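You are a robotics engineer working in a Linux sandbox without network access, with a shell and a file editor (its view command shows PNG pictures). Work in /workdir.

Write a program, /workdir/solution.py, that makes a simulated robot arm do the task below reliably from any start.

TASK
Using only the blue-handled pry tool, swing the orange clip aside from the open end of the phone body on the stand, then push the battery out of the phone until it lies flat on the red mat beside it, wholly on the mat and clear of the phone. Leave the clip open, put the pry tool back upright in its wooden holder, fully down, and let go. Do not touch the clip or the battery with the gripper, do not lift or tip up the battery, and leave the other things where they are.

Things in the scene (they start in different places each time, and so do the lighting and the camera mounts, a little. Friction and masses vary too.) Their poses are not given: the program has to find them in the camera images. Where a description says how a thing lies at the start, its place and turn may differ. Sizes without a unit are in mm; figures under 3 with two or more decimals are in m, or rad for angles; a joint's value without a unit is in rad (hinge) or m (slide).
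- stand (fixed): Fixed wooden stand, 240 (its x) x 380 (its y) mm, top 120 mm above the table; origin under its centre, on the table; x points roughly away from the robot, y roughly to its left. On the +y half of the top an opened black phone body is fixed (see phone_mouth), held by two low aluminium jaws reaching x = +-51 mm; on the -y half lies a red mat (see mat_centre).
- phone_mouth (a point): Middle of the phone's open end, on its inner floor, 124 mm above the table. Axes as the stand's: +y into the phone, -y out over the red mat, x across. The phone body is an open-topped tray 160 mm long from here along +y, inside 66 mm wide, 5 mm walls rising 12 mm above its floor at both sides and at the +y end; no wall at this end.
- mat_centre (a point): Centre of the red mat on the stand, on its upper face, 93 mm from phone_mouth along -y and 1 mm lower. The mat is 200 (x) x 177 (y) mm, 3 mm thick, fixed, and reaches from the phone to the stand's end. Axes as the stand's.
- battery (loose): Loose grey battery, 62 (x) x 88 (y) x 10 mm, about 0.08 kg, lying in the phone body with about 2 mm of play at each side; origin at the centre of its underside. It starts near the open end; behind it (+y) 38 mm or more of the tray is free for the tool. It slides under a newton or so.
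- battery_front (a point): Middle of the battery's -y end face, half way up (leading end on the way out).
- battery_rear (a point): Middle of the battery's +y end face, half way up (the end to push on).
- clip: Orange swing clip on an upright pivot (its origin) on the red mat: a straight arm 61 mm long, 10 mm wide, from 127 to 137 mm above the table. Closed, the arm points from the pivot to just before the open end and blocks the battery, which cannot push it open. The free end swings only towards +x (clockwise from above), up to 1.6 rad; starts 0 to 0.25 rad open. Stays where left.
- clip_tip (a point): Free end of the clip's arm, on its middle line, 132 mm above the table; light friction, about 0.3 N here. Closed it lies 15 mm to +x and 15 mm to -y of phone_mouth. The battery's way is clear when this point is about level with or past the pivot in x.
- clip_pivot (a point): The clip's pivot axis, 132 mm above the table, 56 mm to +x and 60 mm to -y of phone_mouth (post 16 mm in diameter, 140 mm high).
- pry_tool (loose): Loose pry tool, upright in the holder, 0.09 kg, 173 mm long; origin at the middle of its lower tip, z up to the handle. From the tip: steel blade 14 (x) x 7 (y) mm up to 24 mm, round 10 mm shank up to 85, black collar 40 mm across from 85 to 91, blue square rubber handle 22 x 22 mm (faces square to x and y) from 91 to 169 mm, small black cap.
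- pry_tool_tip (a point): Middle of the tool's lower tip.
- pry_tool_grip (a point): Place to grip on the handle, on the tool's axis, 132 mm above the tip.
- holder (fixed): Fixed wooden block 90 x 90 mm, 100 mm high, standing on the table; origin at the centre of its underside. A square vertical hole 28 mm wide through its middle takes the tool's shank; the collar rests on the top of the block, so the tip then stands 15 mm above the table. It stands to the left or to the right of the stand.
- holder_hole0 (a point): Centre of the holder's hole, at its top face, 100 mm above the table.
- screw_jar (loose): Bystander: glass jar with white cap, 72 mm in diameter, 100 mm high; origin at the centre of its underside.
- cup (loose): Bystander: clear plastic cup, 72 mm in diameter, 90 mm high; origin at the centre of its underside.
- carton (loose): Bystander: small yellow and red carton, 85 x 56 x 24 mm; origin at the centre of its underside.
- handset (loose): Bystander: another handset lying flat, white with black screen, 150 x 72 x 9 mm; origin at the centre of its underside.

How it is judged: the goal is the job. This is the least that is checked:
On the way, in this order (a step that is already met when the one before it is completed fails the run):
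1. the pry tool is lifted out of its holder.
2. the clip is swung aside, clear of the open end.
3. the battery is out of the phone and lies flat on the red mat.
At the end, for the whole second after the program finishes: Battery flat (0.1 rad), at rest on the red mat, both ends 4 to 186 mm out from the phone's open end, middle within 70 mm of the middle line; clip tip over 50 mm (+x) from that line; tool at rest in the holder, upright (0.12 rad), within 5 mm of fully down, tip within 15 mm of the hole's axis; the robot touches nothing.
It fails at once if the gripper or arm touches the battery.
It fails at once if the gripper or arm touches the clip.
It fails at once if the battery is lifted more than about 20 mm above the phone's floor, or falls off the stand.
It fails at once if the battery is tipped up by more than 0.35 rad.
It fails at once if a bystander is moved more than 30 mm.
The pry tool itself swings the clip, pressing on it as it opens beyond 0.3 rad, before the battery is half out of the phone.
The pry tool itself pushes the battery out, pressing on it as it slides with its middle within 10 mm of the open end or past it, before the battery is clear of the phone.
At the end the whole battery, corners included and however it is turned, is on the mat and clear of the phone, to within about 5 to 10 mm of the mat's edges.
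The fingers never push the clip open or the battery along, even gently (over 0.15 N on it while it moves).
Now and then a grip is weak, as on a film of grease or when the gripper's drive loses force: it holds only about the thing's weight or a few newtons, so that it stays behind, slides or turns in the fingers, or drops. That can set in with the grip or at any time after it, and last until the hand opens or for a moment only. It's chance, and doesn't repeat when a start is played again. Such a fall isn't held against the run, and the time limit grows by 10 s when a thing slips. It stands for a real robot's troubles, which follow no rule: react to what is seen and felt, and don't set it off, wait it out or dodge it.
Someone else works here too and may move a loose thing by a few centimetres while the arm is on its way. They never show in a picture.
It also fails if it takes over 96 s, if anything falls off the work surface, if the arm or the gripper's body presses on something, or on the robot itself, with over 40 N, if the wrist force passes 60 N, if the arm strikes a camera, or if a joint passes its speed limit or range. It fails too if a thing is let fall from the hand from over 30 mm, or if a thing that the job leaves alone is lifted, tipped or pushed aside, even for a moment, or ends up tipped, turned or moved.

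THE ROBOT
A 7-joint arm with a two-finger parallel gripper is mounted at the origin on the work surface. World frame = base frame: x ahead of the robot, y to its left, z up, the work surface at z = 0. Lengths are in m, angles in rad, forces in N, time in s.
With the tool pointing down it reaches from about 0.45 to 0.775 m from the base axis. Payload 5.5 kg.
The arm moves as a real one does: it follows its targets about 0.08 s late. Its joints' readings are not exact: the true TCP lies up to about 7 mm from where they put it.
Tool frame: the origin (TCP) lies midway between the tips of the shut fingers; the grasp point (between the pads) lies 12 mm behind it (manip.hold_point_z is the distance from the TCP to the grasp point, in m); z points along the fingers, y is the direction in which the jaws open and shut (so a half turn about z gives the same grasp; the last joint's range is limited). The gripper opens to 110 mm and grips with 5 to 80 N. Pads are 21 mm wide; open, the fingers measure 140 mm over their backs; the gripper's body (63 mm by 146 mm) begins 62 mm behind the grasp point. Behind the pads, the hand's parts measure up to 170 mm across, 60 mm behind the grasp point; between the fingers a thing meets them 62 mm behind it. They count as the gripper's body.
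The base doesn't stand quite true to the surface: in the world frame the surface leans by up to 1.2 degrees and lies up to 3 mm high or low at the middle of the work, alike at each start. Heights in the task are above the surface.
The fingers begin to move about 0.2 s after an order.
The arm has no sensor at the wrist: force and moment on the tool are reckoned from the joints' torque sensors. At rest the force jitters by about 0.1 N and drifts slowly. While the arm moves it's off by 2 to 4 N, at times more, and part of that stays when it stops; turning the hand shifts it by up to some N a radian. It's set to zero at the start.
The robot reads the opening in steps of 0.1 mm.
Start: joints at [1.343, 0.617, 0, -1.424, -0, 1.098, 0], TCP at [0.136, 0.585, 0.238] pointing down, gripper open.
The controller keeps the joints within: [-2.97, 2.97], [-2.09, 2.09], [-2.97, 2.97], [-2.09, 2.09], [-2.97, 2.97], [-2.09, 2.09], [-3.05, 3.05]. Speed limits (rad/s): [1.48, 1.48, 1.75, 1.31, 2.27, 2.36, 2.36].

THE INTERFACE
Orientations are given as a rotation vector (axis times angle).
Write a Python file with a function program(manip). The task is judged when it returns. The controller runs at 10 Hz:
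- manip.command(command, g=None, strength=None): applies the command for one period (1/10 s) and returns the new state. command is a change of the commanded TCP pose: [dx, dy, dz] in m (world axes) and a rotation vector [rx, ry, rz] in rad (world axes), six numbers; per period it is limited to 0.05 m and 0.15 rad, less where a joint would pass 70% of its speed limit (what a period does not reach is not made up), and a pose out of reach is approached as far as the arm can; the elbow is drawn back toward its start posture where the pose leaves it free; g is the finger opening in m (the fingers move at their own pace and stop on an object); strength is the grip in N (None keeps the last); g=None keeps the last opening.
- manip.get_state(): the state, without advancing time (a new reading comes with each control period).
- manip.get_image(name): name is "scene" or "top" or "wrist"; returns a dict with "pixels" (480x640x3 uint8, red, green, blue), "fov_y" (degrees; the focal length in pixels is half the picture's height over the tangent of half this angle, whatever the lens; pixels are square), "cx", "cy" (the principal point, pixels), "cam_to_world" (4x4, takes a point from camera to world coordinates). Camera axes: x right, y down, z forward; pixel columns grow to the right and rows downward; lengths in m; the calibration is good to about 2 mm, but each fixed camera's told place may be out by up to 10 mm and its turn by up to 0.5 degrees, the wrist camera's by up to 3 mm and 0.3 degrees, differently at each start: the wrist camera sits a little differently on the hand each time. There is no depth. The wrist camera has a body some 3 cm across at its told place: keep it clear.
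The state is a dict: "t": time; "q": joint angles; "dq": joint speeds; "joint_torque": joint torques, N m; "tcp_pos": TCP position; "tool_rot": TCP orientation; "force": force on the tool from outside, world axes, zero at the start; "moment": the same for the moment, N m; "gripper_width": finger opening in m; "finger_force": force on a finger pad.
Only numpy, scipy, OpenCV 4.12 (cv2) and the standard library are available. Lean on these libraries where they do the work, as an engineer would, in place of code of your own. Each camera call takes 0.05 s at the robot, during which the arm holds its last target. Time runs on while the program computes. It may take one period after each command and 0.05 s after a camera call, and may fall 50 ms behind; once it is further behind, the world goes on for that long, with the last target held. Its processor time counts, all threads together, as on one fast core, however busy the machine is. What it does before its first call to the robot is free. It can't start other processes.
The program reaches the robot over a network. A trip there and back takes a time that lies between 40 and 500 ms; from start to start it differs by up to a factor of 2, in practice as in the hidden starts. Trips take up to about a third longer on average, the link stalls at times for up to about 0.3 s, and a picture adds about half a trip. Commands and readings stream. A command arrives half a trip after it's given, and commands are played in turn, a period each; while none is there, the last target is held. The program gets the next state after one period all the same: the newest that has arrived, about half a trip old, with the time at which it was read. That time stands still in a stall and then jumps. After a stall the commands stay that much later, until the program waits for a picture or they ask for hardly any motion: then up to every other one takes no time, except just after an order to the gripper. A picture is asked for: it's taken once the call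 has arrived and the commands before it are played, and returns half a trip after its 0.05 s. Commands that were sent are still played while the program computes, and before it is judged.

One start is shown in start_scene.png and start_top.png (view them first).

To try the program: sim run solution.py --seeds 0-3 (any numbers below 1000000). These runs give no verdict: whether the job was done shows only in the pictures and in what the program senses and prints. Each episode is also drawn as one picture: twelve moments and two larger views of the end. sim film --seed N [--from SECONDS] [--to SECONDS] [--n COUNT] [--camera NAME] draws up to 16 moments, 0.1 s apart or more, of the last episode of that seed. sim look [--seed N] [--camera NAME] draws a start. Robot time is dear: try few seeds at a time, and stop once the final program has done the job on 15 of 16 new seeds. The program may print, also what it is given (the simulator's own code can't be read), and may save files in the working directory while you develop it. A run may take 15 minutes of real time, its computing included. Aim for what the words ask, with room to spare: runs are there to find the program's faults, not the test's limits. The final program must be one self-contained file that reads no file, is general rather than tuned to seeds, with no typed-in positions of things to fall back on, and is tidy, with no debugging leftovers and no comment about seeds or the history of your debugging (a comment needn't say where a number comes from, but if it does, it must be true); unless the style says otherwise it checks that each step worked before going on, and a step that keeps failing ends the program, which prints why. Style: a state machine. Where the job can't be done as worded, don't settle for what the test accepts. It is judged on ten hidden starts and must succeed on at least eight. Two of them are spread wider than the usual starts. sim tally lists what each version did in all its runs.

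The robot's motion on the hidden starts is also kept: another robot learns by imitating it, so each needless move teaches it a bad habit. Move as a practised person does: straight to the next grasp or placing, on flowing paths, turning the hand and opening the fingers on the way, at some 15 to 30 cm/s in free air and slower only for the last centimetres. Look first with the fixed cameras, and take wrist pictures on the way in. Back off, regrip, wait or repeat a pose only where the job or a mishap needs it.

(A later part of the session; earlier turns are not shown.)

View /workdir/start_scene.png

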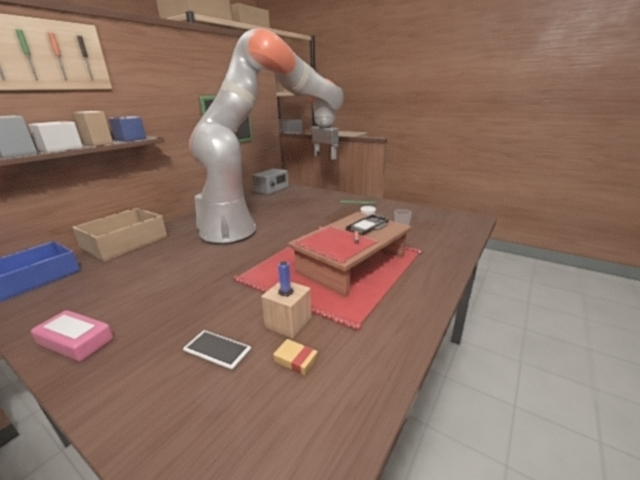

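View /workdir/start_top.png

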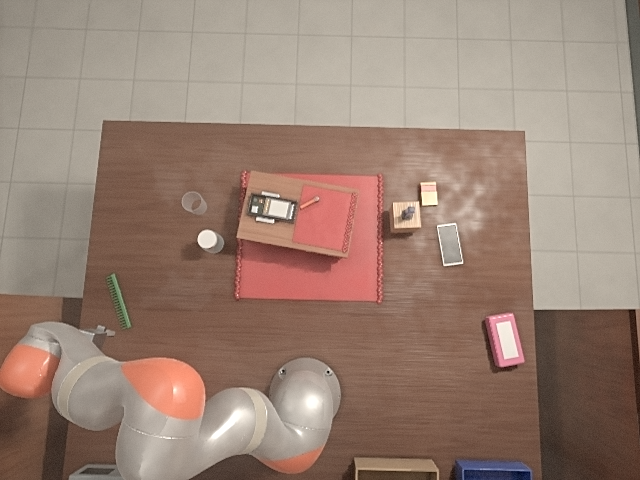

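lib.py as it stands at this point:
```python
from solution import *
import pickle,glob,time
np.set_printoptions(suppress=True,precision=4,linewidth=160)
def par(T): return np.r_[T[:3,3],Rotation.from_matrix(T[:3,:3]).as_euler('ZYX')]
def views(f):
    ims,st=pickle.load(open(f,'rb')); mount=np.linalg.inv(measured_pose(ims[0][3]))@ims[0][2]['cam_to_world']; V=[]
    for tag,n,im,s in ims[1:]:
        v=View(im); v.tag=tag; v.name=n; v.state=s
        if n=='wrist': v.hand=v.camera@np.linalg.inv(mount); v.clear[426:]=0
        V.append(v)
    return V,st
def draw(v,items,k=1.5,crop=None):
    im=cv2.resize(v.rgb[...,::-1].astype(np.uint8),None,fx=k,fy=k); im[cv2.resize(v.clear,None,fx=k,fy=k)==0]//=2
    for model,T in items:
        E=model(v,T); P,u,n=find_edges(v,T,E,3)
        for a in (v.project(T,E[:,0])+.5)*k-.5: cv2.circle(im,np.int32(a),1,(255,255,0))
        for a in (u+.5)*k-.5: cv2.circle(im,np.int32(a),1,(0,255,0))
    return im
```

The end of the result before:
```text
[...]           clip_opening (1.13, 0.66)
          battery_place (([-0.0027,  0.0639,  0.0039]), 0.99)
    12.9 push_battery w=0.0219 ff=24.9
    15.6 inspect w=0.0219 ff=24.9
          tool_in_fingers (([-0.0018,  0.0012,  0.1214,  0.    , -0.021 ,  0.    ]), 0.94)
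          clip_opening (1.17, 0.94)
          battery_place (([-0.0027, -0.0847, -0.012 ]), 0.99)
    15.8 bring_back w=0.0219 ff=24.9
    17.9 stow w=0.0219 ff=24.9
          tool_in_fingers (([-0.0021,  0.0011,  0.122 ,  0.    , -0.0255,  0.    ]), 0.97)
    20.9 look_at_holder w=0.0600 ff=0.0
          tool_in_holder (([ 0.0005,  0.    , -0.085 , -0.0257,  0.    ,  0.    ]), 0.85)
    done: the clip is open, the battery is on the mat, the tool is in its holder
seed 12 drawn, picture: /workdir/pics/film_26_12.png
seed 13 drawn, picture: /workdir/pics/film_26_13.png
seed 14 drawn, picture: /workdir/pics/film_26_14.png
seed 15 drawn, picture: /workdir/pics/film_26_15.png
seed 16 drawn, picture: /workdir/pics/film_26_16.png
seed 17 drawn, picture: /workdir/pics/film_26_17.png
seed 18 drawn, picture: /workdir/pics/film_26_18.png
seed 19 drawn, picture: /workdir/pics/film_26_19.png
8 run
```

```bash
cd /workdir; cat > t11.py <<'E'
from lib import *
import os
for f in sorted(glob.glob('data/log_1*'))[-8:]:
    V,st=views(f); G=rough_holder(V[0]); print(f,par(G)[:3],len(V),st[-1][3]['t'])
    if abs(G[0,3]-.52)<.02 and len(V)>8:
        out=[draw(v,[],1.25)[100:,150:650] for v in V[1:]]; out+=[out[0]*0]*(12-len(out))
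        cv2.imwrite('m%d.png'%(st[-1][3]['t']>25),np.vstack([np.hstack(out[i:i+4]) for i in(0,4,8)]))
        if st[-1][3]['t']<25:
            for tag,c,g,s in st[85:]: print(tag,round(s['t'],1),round(s['finger_force'],1),s['tcp_pos'].round(3),s['force'].round(1),(s['dq']/[1.48,1.48,1.75,1.31,2.27,2.36,2.36]).round(2), s['q'].round(2))
E
python3 t11.py | tail -75; sim film --seed 16 --from 17 --to 21 --n 12
```

View /workdir/m0.png

View /workdir/m1.png

```text
carry 11.6 25.0 [ 0.586 -0.035  0.303] [-4.1  3.6 -1.4] [ 0.22 -0.05  0.04 -0.08 -0.01 -0.01  0.1 ] [-0.1   0.53  0.07 -1.39 -0.04  1.22  0.03]
carry 11.7 25.0 [ 0.585 -0.018  0.304] [-4.9  2.5 -1.6] [ 0.14 -0.03  0.02 -0.05 -0.01 -0.    0.06] [-0.08  0.52  0.07 -1.4  -0.04  1.22  0.05]
carry 11.8 25.0 [ 0.584 -0.008  0.304] [-3.3  2.  -1.2] [ 0.07 -0.01 -0.   -0.02  0.   -0.    0.02] [-0.06  0.52  0.07 -1.4  -0.04  1.22  0.06]
swing_clip 12.2 25.0 [ 0.583 -0.004  0.304] [-3.7  1.9 -1.4] [-0. -0. -0.  0.  0.  0. -0.] [-0.05  0.52  0.07 -1.4  -0.04  1.22  0.06]
swing_clip 12.3 25.0 [ 0.583 -0.004  0.304] [-4.   1.8 -0.9] [ 0.01  0.01 -0.01 -0.01  0.   -0.01  0.  ] [-0.05  0.52  0.07 -1.41 -0.04  1.22  0.06]
swing_clip 12.4 25.0 [ 0.583 -0.004  0.301] [-4.5  2.3 -0.1] [ 0.02  0.03 -0.02 -0.06  0.01 -0.05  0.01] [-0.05  0.52  0.07 -1.41 -0.03  1.21  0.06]
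swing_clip 12.5 25.0 [ 0.583 -0.003  0.293] [-3.6  1.6  0.5] [ 0.02  0.06 -0.02 -0.11  0.01 -0.1   0.03] [-0.05  0.53  0.06 -1.42 -0.03  1.19  0.07]
swing_clip 12.6 25.0 [ 0.583 -0.003  0.281] [-4.2  2.6 -1.6] [ 0.02  0.08 -0.02 -0.12  0.01 -0.11  0.03] [-0.04  0.54  0.06 -1.44 -0.03  1.17  0.07]
swing_clip 12.7 25.0 [ 0.582 -0.002  0.27 ] [-4.4  1.2 -1.4] [ 0.02  0.07 -0.02 -0.09  0.   -0.09  0.02] [-0.04  0.55  0.05 -1.45 -0.03  1.14  0.08]
swing_clip 12.8 25.0 [ 0.583 -0.002  0.261] [-3.3  0.3 -1.5] [ 0.02  0.06 -0.01 -0.04  0.   -0.06  0.01] [-0.04  0.56  0.05 -1.46 -0.03  1.13  0.08]
swing_clip 12.9 25.0 [ 0.584 -0.001  0.256] [-4.1  2.1 -1.1] [ 0.03  0.05 -0.01  0.02  0.   -0.03  0.01] [-0.03  0.56  0.05 -1.46 -0.03  1.12  0.09]
swing_clip 13.0 25.0 [0.586 0.001 0.254] [-3.6  2.3 -0.7] [ 0.04  0.06 -0.01  0.07  0.    0.    0.02] [-0.03  0.57  0.05 -1.45 -0.03  1.12  0.09]
swing_clip 13.1 25.0 [0.59  0.005 0.252] [-4.1  1.3 -1.4] [ 0.05  0.06 -0.01  0.1   0.    0.02  0.02] [-0.02  0.58  0.05 -1.44 -0.03  1.12  0.09]
swing_clip 13.2 25.0 [0.594 0.009 0.252] [-4.   1.7 -0.3] [ 0.05  0.07 -0.01  0.12  0.    0.03  0.03] [-0.02  0.59  0.05 -1.43 -0.03  1.12  0.1 ]
swing_clip 13.3 25.0 [0.599 0.012 0.252] [-3.3  1.1  0.2] [ 0.05  0.07 -0.01  0.13  0.    0.03  0.02] [-0.01  0.6   0.04 -1.41 -0.03  1.13  0.11]
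swing_clip 13.4 25.0 [0.604 0.015 0.252] [-3.4  2.2 -0.1] [ 0.04  0.08 -0.01  0.15  0.    0.03  0.02] [-0.    0.61  0.04 -1.39 -0.03  1.14  0.11]
swing_clip 13.5 25.0 [0.609 0.018 0.252] [-2.4  2.2  0.9] [ 0.03  0.08 -0.01  0.16  0.    0.04  0.01] [ 0.    0.62  0.04 -1.37 -0.03  1.15  0.11]
swing_clip 13.6 25.0 [0.615 0.02  0.252] [-2.8  1.3  1.1] [ 0.02  0.09 -0.01  0.17  0.    0.04  0.01] [ 0.01  0.64  0.04 -1.35 -0.03  1.15  0.12]
swing_clip 13.7 25.0 [0.621 0.021 0.252] [-3.1  1.3  0.2] [ 0.02  0.09 -0.01  0.17  0.    0.04  0.  ] [ 0.01  0.65  0.04 -1.33 -0.03  1.16  0.12]
swing_clip 13.8 25.0 [0.627 0.021 0.253] [-4.2  2.  -1.1] [ 0.01  0.08 -0.01  0.17  0.    0.04 -0.  ] [ 0.01  0.66  0.04 -1.31 -0.02  1.17  0.12]
swing_clip 13.9 25.0 [0.632 0.022 0.254] [-4.6  2.6 -1.9] [ 0.01  0.06 -0.01  0.15  0.    0.05 -0.  ] [ 0.01  0.67  0.04 -1.29 -0.02  1.18  0.12]
swing_clip 14.0 25.0 [0.635 0.022 0.257] [-3.4  1.  -0.7] [ 0.01  0.01 -0.01  0.1   0.    0.05  0.  ] [ 0.01  0.68  0.03 -1.27 -0.02  1.2   0.12]
swing_clip 14.1 25.0 [0.635 0.024 0.263] [-3.7  0.3 -0.9] [ 0.05 -0.05 -0.    0.03  0.    0.05  0.03] [ 0.02  0.67  0.03 -1.26 -0.02  1.21  0.12]
swing_clip 14.2 25.0 [0.632 0.031 0.269] [-3.5  2.6 -0.5] [ 0.11 -0.1   0.   -0.07  0.    0.03  0.07] [ 0.03  0.66  0.03 -1.26 -0.02  1.22  0.13]
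swing_clip 14.3 25.0 [0.626 0.046 0.274] [-3.5  1.5 -0.8] [ 0.19 -0.13  0.01 -0.15 -0.   -0.    0.13] [ 0.05  0.64  0.03 -1.28 -0.02  1.22  0.16]
swing_clip 14.4 25.0 [0.617 0.067 0.278] [-3.7  1.4 -1.8] [ 0.25 -0.13  0.02 -0.19 -0.01 -0.02  0.17] [ 0.09  0.62  0.04 -1.3  -0.02  1.22  0.19]
swing_clip 14.5 25.0 [0.607 0.092 0.281] [-4.8  1.7 -1.1] [ 0.27 -0.12  0.02 -0.17 -0.01 -0.02  0.19] [ 0.12  0.61  0.04 -1.33 -0.02  1.21  0.23]
swing_clip 14.6 25.0 [0.597 0.115 0.283] [-4.5  1.6 -0.9] [ 0.24 -0.09  0.02 -0.12 -0.01 -0.01  0.17] [ 0.16  0.59  0.04 -1.34 -0.03  1.21  0.28]
swing_clip 14.7 25.0 [0.589 0.134 0.284] [-5.4  3.6 -0.7] [ 0.17 -0.05  0.01 -0.07 -0.   -0.01  0.12] [ 0.19  0.58  0.05 -1.36 -0.03  1.2   0.31]
swing_clip 14.8 25.0 [0.584 0.146 0.285] [-4.8  2.2 -1. ] [ 0.09 -0.02 -0.   -0.03  0.   -0.    0.06] [ 0.21  0.58  0.05 -1.36 -0.03  1.2   0.33]
inspect 15.4 25.0 [0.581 0.151 0.286] [-3.4  1.8  0.1] [-0. -0. -0. -0. -0.  0. -0.] [ 0.22  0.57  0.05 -1.37 -0.03  1.2   0.34]
inspect 15.5 25.0 [0.581 0.151 0.286] [-3.9  1.8 -0.2] [ 0.   -0.03 -0.01 -0.06 -0.   -0.04 -0.  ] [ 0.22  0.57  0.04 -1.37 -0.03  1.2   0.34]
inspect 15.6 25.0 [0.581 0.148 0.286] [-2.6  2.5 -0.8] [-0.01 -0.14 -0.03 -0.25 -0.02 -0.15 -0.01] [ 0.22  0.56  0.04 -1.39 -0.03  1.18  0.34]
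inspect 15.7 25.0 [0.579 0.14  0.286] [-2.7  2.6  1.1] [-0.02 -0.29 -0.05 -0.51 -0.06 -0.32 -0.02] [ 0.22  0.52  0.03 -1.44 -0.04  1.12  0.33]
inspect 15.8 25.0 [0.576 0.127 0.287] [-4.1  2.9 -1.8] [-0.04 -0.37 -0.07 -0.67 -0.08 -0.43 -0.01] [ 0.22  0.48  0.02 -1.52 -0.06  1.03  0.33]
inspect 15.9 25.0 [0.573 0.111 0.288] [-3.9  2.3 -1. ] [-0.04 -0.37 -0.08 -0.7  -0.1  -0.47 -0.  ] [ 0.21  0.42  0.01 -1.61 -0.08  0.92  0.33]
inspect 16.0 25.0 [0.569 0.095 0.289] [-3.   1.5 -1.6] [-0.04 -0.36 -0.09 -0.7  -0.11 -0.49  0.01] [ 0.21  0.37 -0.   -1.7  -0.1   0.81  0.33]
inspect 16.1 25.0 [0.565 0.079 0.29 ] [-3.1  1.1 -1.7] [-0.03 -0.34 -0.11 -0.68 -0.13 -0.51  0.02] [ 0.2   0.31 -0.02 -1.79 -0.13  0.69  0.33]
inspect 16.2 25.0 [0.561 0.063 0.29 ] [-2.5  2.9 -2.3] [-0.02 -0.25 -0.11 -0.55 -0.12 -0.44  0.03] [ 0.2   0.27 -0.04 -1.88 -0.16  0.58  0.34]
inspect 16.3 25.0 [0.559 0.052 0.291] [-2.9  1.1 -2.6] [-0.01 -0.15 -0.08 -0.35 -0.09 -0.29  0.03] [ 0.19  0.24 -0.06 -1.93 -0.18  0.49  0.35]
inspect 16.4 25.0 [0.557 0.046 0.291] [-3.1  2.2 -3.3] [-0.   -0.06 -0.04 -0.15 -0.05 -0.13  0.02] [ 0.19  0.23 -0.07 -1.97 -0.19  0.44  0.35]
inspect 16.7 25.0 [0.556 0.043 0.292] [-2.3  2.6 -3.4] [-0. -0. -0. -0. -0. -0. -0.] [ 0.19  0.22 -0.07 -1.98 -0.2   0.42  0.35]
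inspect 16.8 25.0 [0.556 0.043 0.292] [-2.3  2.7 -3.4] [ 0. -0.  0. -0.  0. -0.  0.] [ 0.19  0.22 -0.07 -1.98 -0.2   0.42  0.35]
inspect 16.9 25.0 [0.556 0.043 0.292] [-2.2  2.6 -3.4] [ 0.  0. -0.  0.  0.  0. -0.] [ 0.19  0.22 -0.07 -1.98 -0.2   0.42  0.35]
bring_back 17.4 25.0 [0.556 0.043 0.292] [-2.3  2.7 -3.3] [ 0. -0.  0. -0. -0. -0. -0.] [ 0.19  0.22 -0.07 -1.98 -0.2   0.42  0.35]
bring_back 17.5 25.0 [0.556 0.043 0.292] [-2.1  2.5 -3. ] [-0.   -0.01  0.    0.01  0.    0.01 -0.  ] [ 0.19  0.22 -0.07 -1.98 -0.2   0.42  0.35]
bring_back 17.6 25.0 [0.557 0.042 0.295] [-2.9  2.3 -3.9] [-0.03 -0.04  0.01  0.04  0.03  0.04 -0.04] [ 0.19  0.21 -0.07 -1.98 -0.2   0.43  0.35]
bring_back 17.7 25.0 [0.558 0.038 0.3  ] [-3.   3.4 -3.2] [-0.13 -0.04  0.02  0.08  0.08  0.06 -0.12] [ 0.18  0.21 -0.07 -1.97 -0.19  0.44  0.33]
bring_back 17.8 25.0 [0.561 0.027 0.305] [-3.2  2.8 -2.1] [-0.26 -0.01  0.02  0.1   0.14  0.04 -0.23] [ 0.15  0.2  -0.06 -1.96 -0.16  0.45  0.29]
bring_back 17.9 25.0 [0.566 0.008 0.309] [-2.4  3.  -1.8] [-0.38  0.05  0.03  0.1   0.2  -0.   -0.32] [ 0.1   0.21 -0.06 -1.94 -0.12  0.46  0.22]
bring_back 18.0 25.0 [ 0.572 -0.017  0.309] [-3.8  2.7 -1.8] [-0.44  0.09  0.04  0.1   0.22 -0.02 -0.36] [ 0.04  0.22 -0.05 -1.93 -0.07  0.45  0.14]
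bring_back 18.1 25.0 [ 0.576 -0.044  0.307] [-2.5  3.2 -1.3] [-0.46  0.1   0.06  0.11  0.22 -0.02 -0.36] [-0.03  0.23 -0.05 -1.92 -0.02  0.45  0.06]
bring_back 18.2 25.0 [ 0.58  -0.072  0.306] [-3.3  1.3 -3.7] [-0.47  0.1   0.07  0.11  0.21 -0.01 -0.35] [-0.1   0.25 -0.03 -1.9   0.03  0.45 -0.03]
bring_back 18.3 25.0 [ 0.582 -0.1    0.304] [-2.5  2.5 -2.6] [-0.47  0.1   0.08  0.12  0.2   0.   -0.34] [-0.16  0.26 -0.02 -1.89  0.07  0.45 -0.11]
bring_back 18.4 25.0 [ 0.583 -0.128  0.303] [-2.2  2.3 -1. ] [-0.46  0.1   0.08  0.12  0.19  0.01 -0.33] [-0.23  0.28 -0.01 -1.87  0.12  0.45 -0.19]
bring_back 18.5 25.0 [ 0.583 -0.156  0.301] [-2.8  2.5 -2.8] [-0.46  0.11  0.09  0.13  0.18  0.02 -0.31] [-0.3   0.29  0.01 -1.86  0.16  0.45 -0.26]
bring_back 18.6 25.0 [ 0.581 -0.184  0.3  ] [-2.6  1.7 -1.2] [-0.46  0.11  0.09  0.13  0.16  0.03 -0.3 ] [-0.37  0.31  0.02 -1.84  0.2   0.46 -0.34]
bring_back 18.7 25.0 [ 0.578 -0.211  0.299] [-2.3  1.8 -2.6] [-0.45  0.11  0.09  0.14  0.15  0.03 -0.28] [-0.44  0.33  0.04 -1.82  0.23  0.46 -0.41]
bring_back 18.8 25.0 [ 0.574 -0.239  0.297] [-3.4  2.4 -2.7] [-0.44  0.11  0.08  0.14  0.14  0.04 -0.27] [-0.5   0.34  0.06 -1.8   0.27  0.47 -0.47]
bring_back 18.9 25.0 [ 0.568 -0.266  0.296] [-3.2  3.6 -2.1] [-0.43  0.11  0.08  0.14  0.12  0.04 -0.26] [-0.57  0.36  0.07 -1.79  0.3   0.48 -0.53]
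bring_back 19.0 25.0 [ 0.562 -0.293  0.294] [-3.2  2.2 -2. ] [-0.41  0.12  0.08  0.15  0.11  0.05 -0.24] [-0.63  0.38  0.08 -1.77  0.32  0.49 -0.59]
bring_back 19.1 25.0 [ 0.554 -0.32   0.293] [-3.6  1.2 -2.3] [-0.38  0.11  0.07  0.15  0.09  0.05 -0.21] [-0.69  0.39  0.1  -1.75  0.34  0.51 -0.65]
bring_back 19.2 25.0 [ 0.546 -0.342  0.292] [-3.8  1.2 -2.2] [-0.29  0.09  0.05  0.13  0.06  0.04 -0.16] [-0.74  0.41  0.11 -1.73  0.36  0.52 -0.69]
bring_back 19.3 25.0 [ 0.541 -0.357  0.291] [-4.   2.2 -2.5] [-0.18  0.06  0.04  0.08  0.03  0.03 -0.09] [-0.77  0.42  0.11 -1.72  0.37  0.52 -0.72]
bring_back 19.4 25.0 [ 0.538 -0.365  0.291] [-2.6  2.5 -2.3] [-0.08  0.02  0.02  0.03  0.01  0.01 -0.03] [-0.79  0.42  0.12 -1.71  0.38  0.53 -0.73]
stow 20.0 25.0 [ 0.537 -0.368  0.291] [-2.1  3.5 -1.6] [ 0. -0.  0. -0.  0.  0.  0.] [-0.8   0.43  0.12 -1.71  0.37  0.53 -0.73]
stow 20.1 25.0 [ 0.537 -0.368  0.29 ] [-1.8  3.1 -1.3] [-0.01  0.01  0.01 -0.   -0.01 -0.01  0.01] [-0.8   0.43  0.12 -1.71  0.37  0.53 -0.73]
stow 20.2 25.0 [ 0.537 -0.368  0.287] [-2.6  3.2 -0.5] [ 0.    0.05  0.01 -0.01 -0.02 -0.02  0.01] [-0.8   0.43  0.13 -1.71  0.37  0.53 -0.73]
stow 20.3 25.0 [ 0.537 -0.368  0.279] [-2.4  2.1 -0.7] [ 0.01  0.1  -0.   -0.02 -0.03 -0.04  0.01] [-0.8   0.44  0.13 -1.71  0.36  0.52 -0.73]
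stow 20.4 25.0 [ 0.536 -0.368  0.267] [-3.   1.5 -1.4] [ 0.01  0.13  0.01 -0.03 -0.02 -0.07  0.  ] [-0.8   0.46  0.13 -1.71  0.36  0.51 -0.73]
stow 20.5 25.0 [ 0.536 -0.368  0.254] [-2.1  1.1 -2.3] [-0.01  0.13  0.02 -0.04 -0.01 -0.08 -0.01] [-0.8   0.48  0.13 -1.72  0.36  0.49 -0.73]
stow 20.6 25.0 [ 0.536 -0.367  0.242] [-1.3  1.2 -2.9] [-0.04  0.12  0.05 -0.05  0.01 -0.1  -0.03] [-0.8   0.5   0.14 -1.72  0.36  0.47 -0.73]
stow 20.7 25.0 [ 0.536 -0.367  0.229] [-2.9  2.1  0.6] [-0.05  0.13  0.06 -0.06  0.02 -0.12 -0.05] [-0.81  0.52  0.14 -1.73  0.36  0.44 -0.74]
stow 20.8 25.0 [ 0.537 -0.369  0.217] [-7.8  6.9 54.2] [-0.07  0.15  0.08 -0.04  0.02 -0.15 -0.06] [-0.82  0.54  0.16 -1.74  0.36  0.41 -0.76]
data/log_1799217791919.pkl [0.6079 0.352  0.1   ] 10 20.9417
picture: /workdir/pics/part_0_16.png
```

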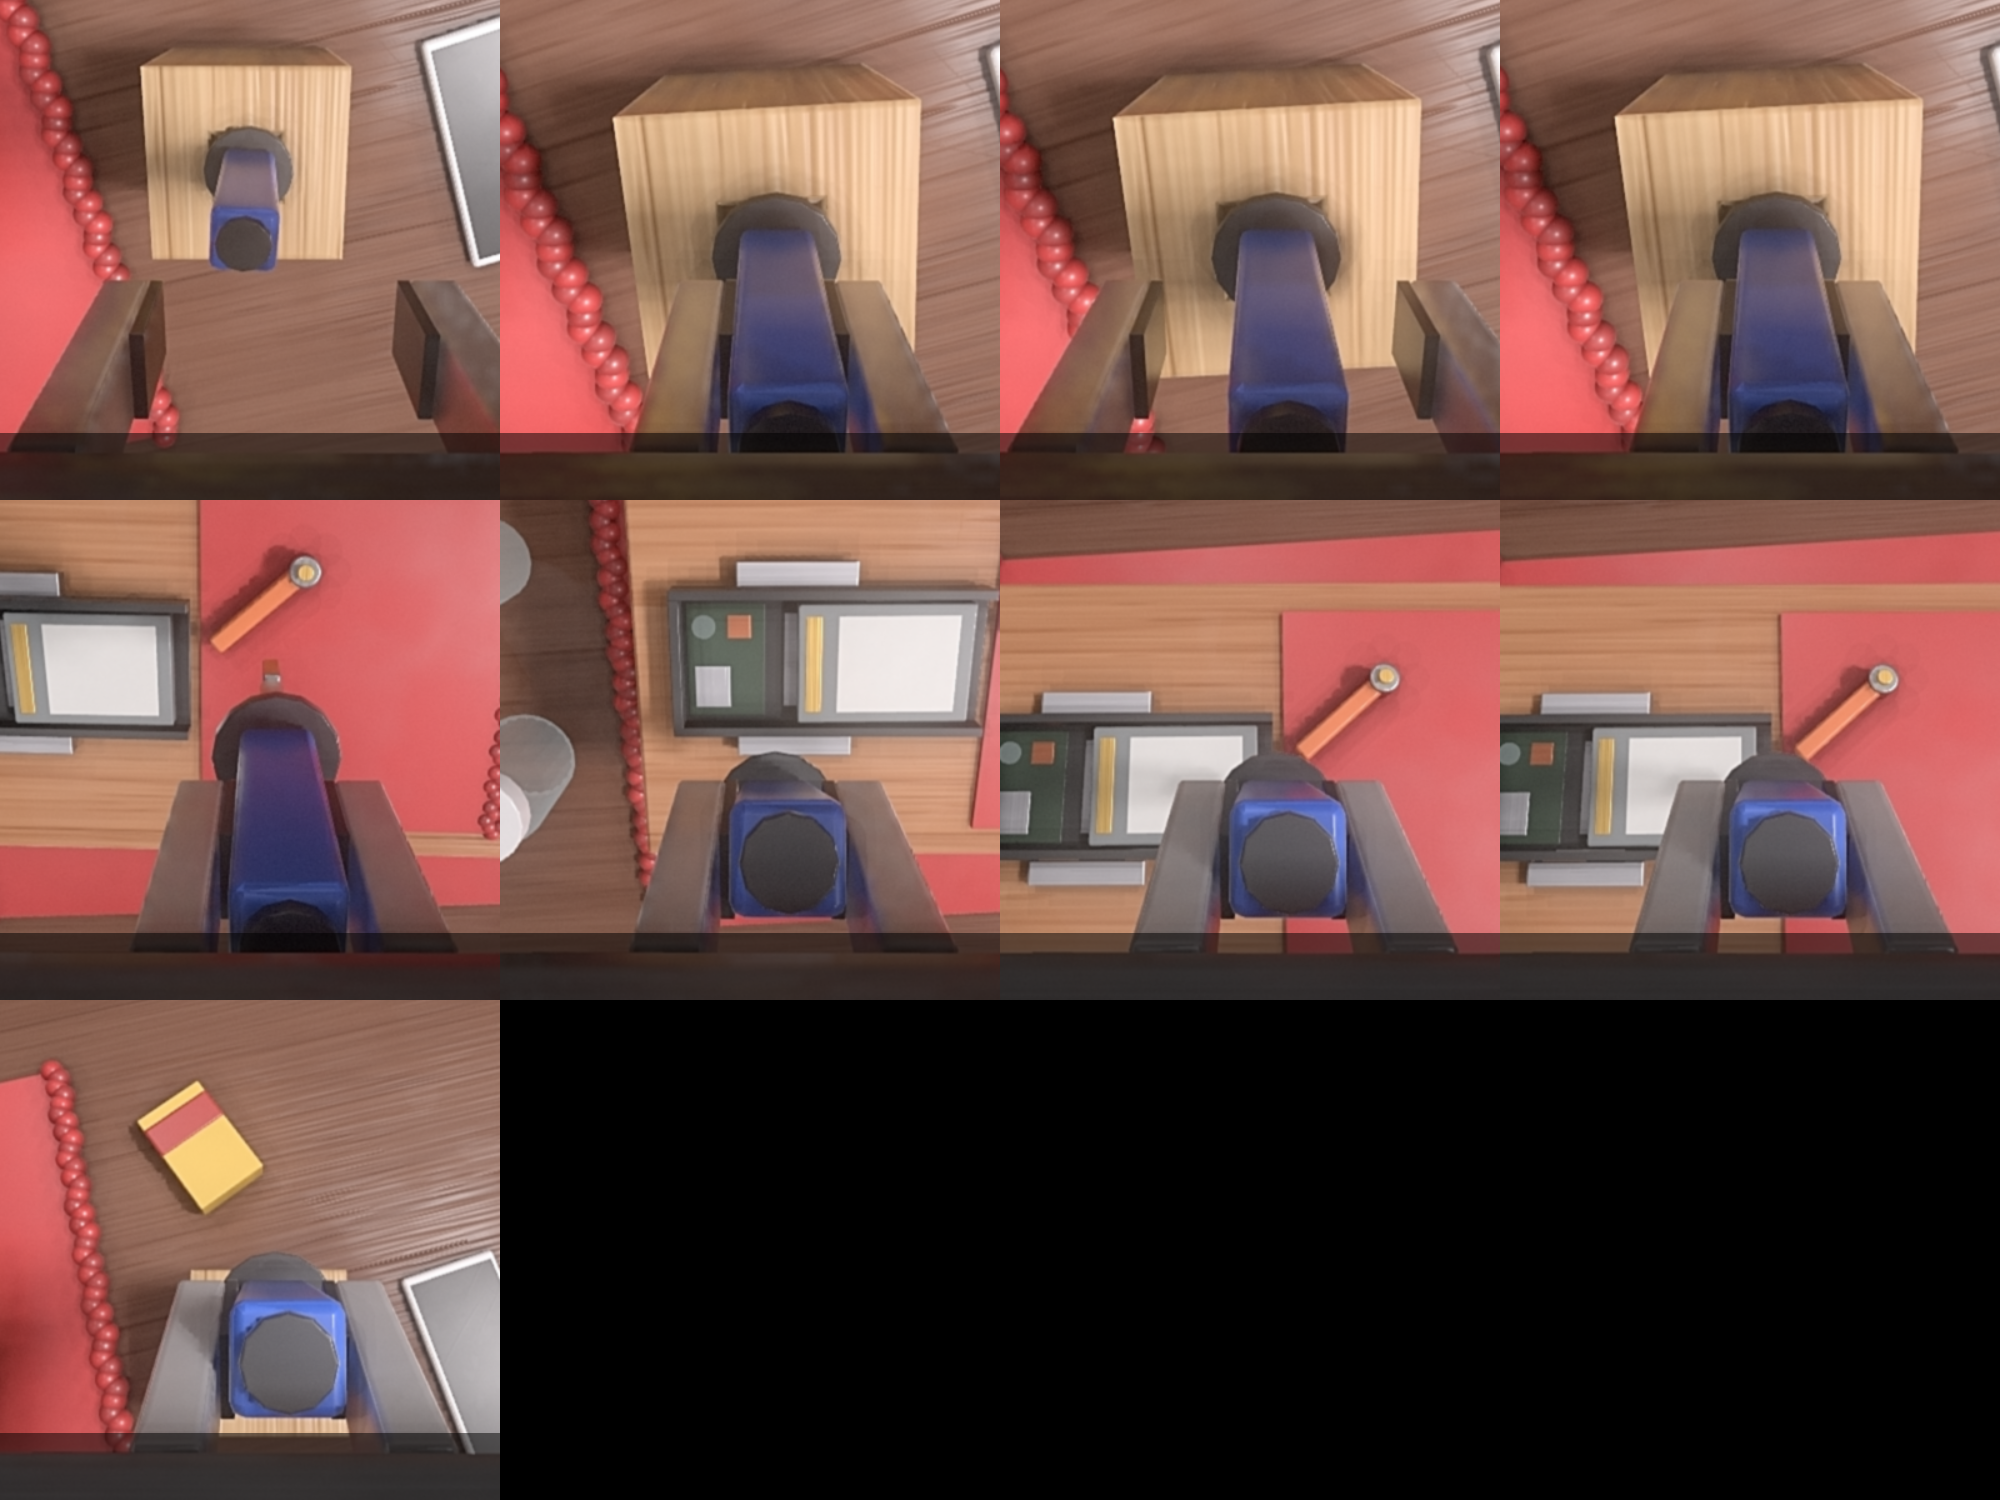

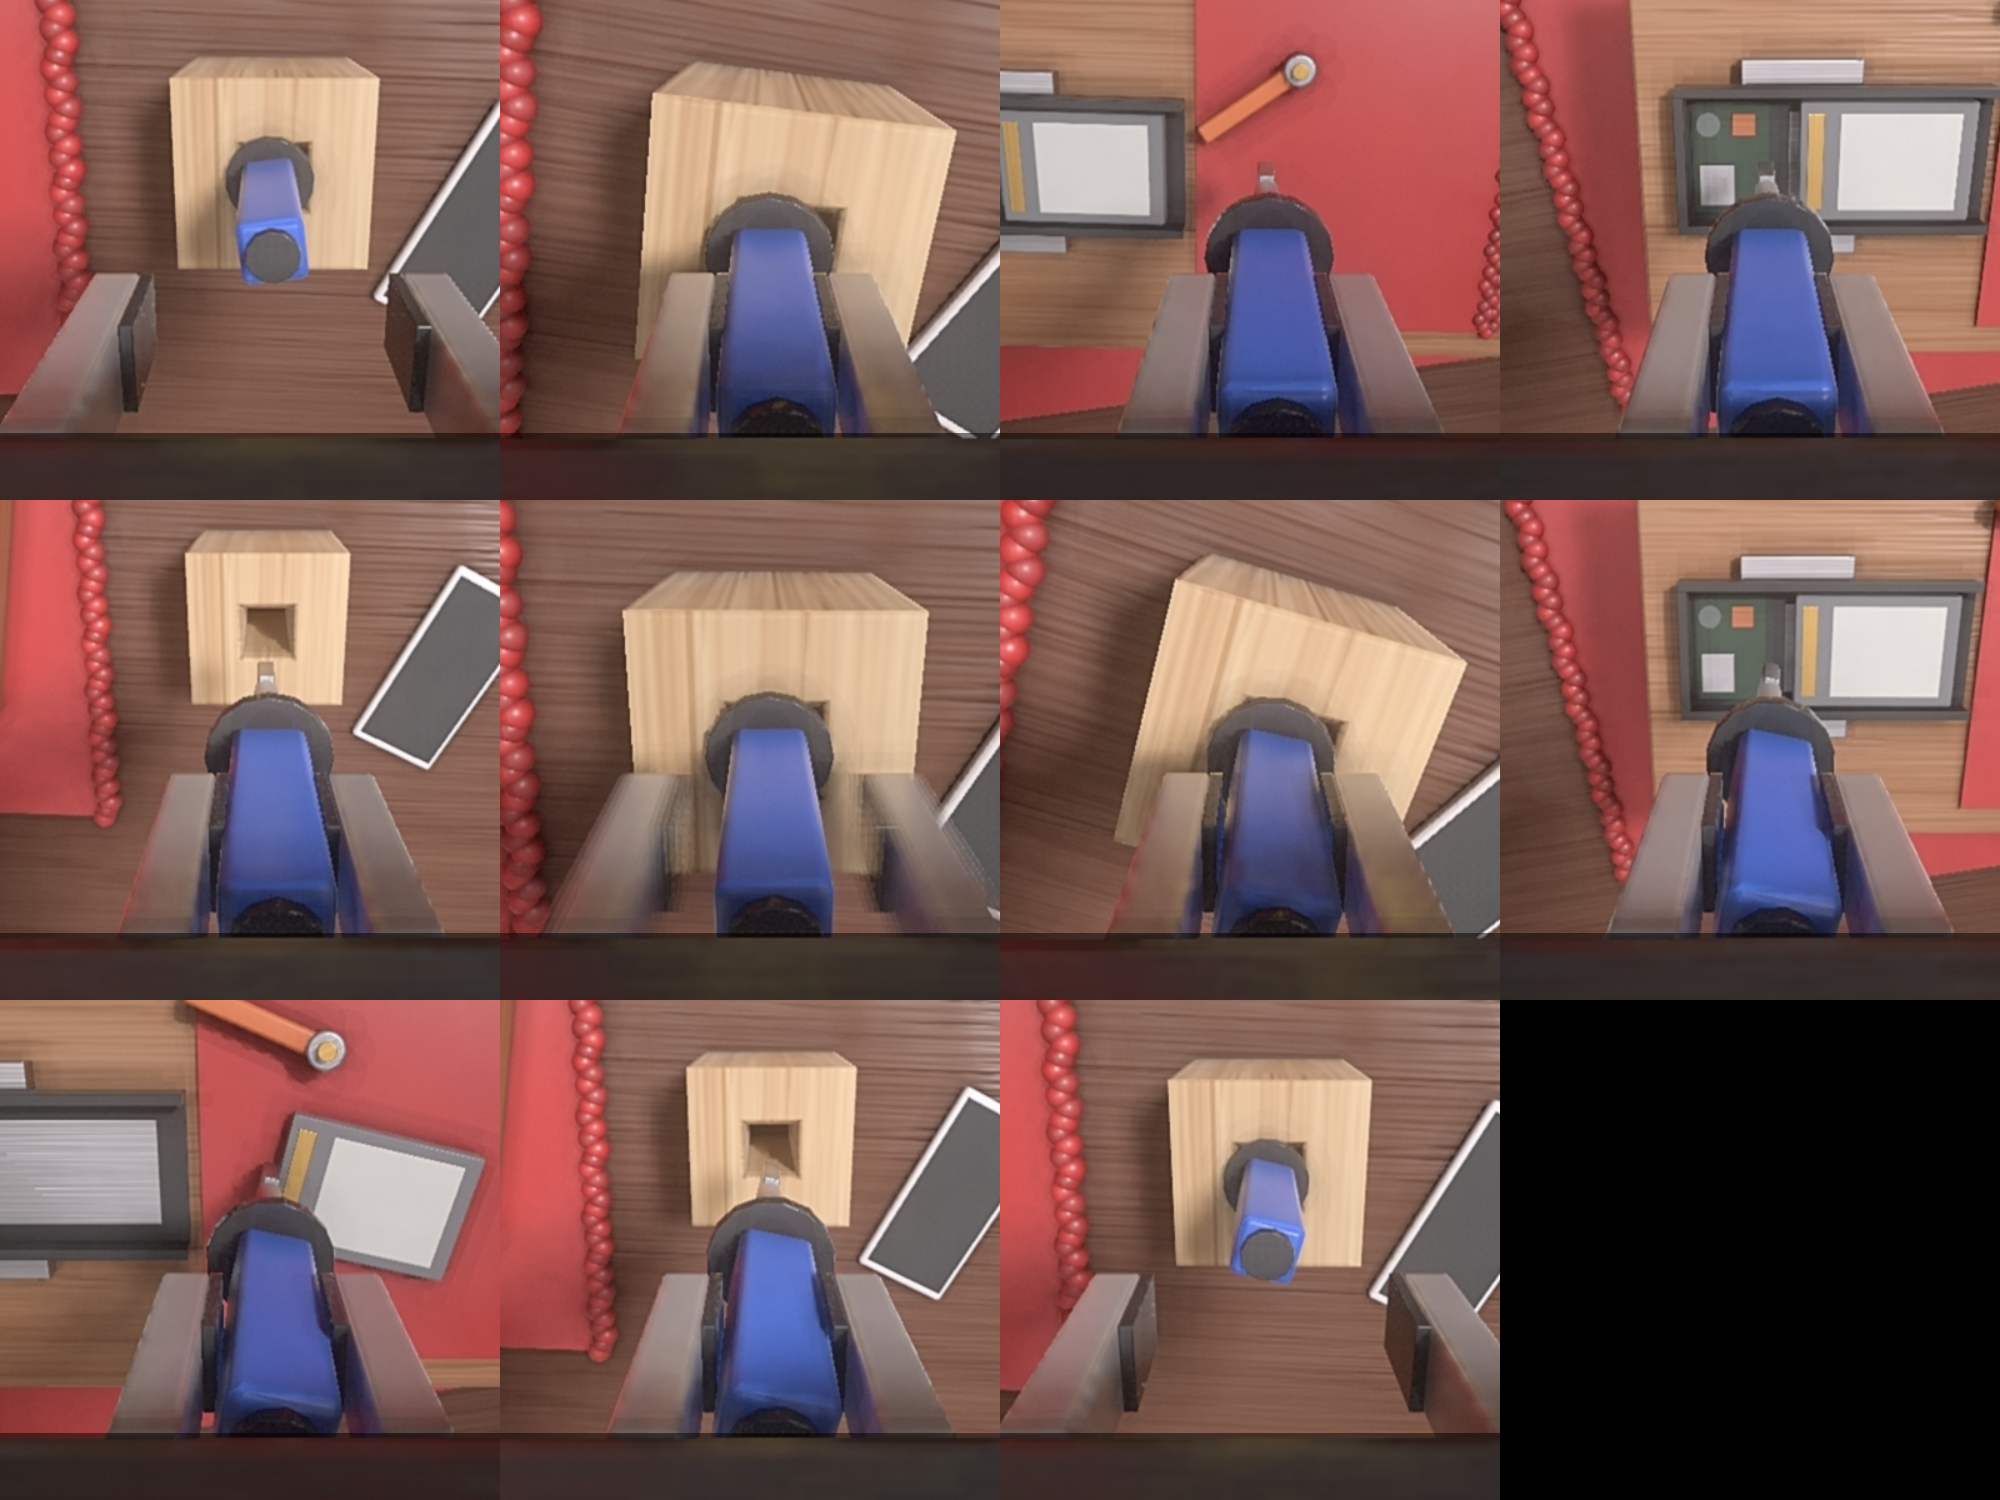

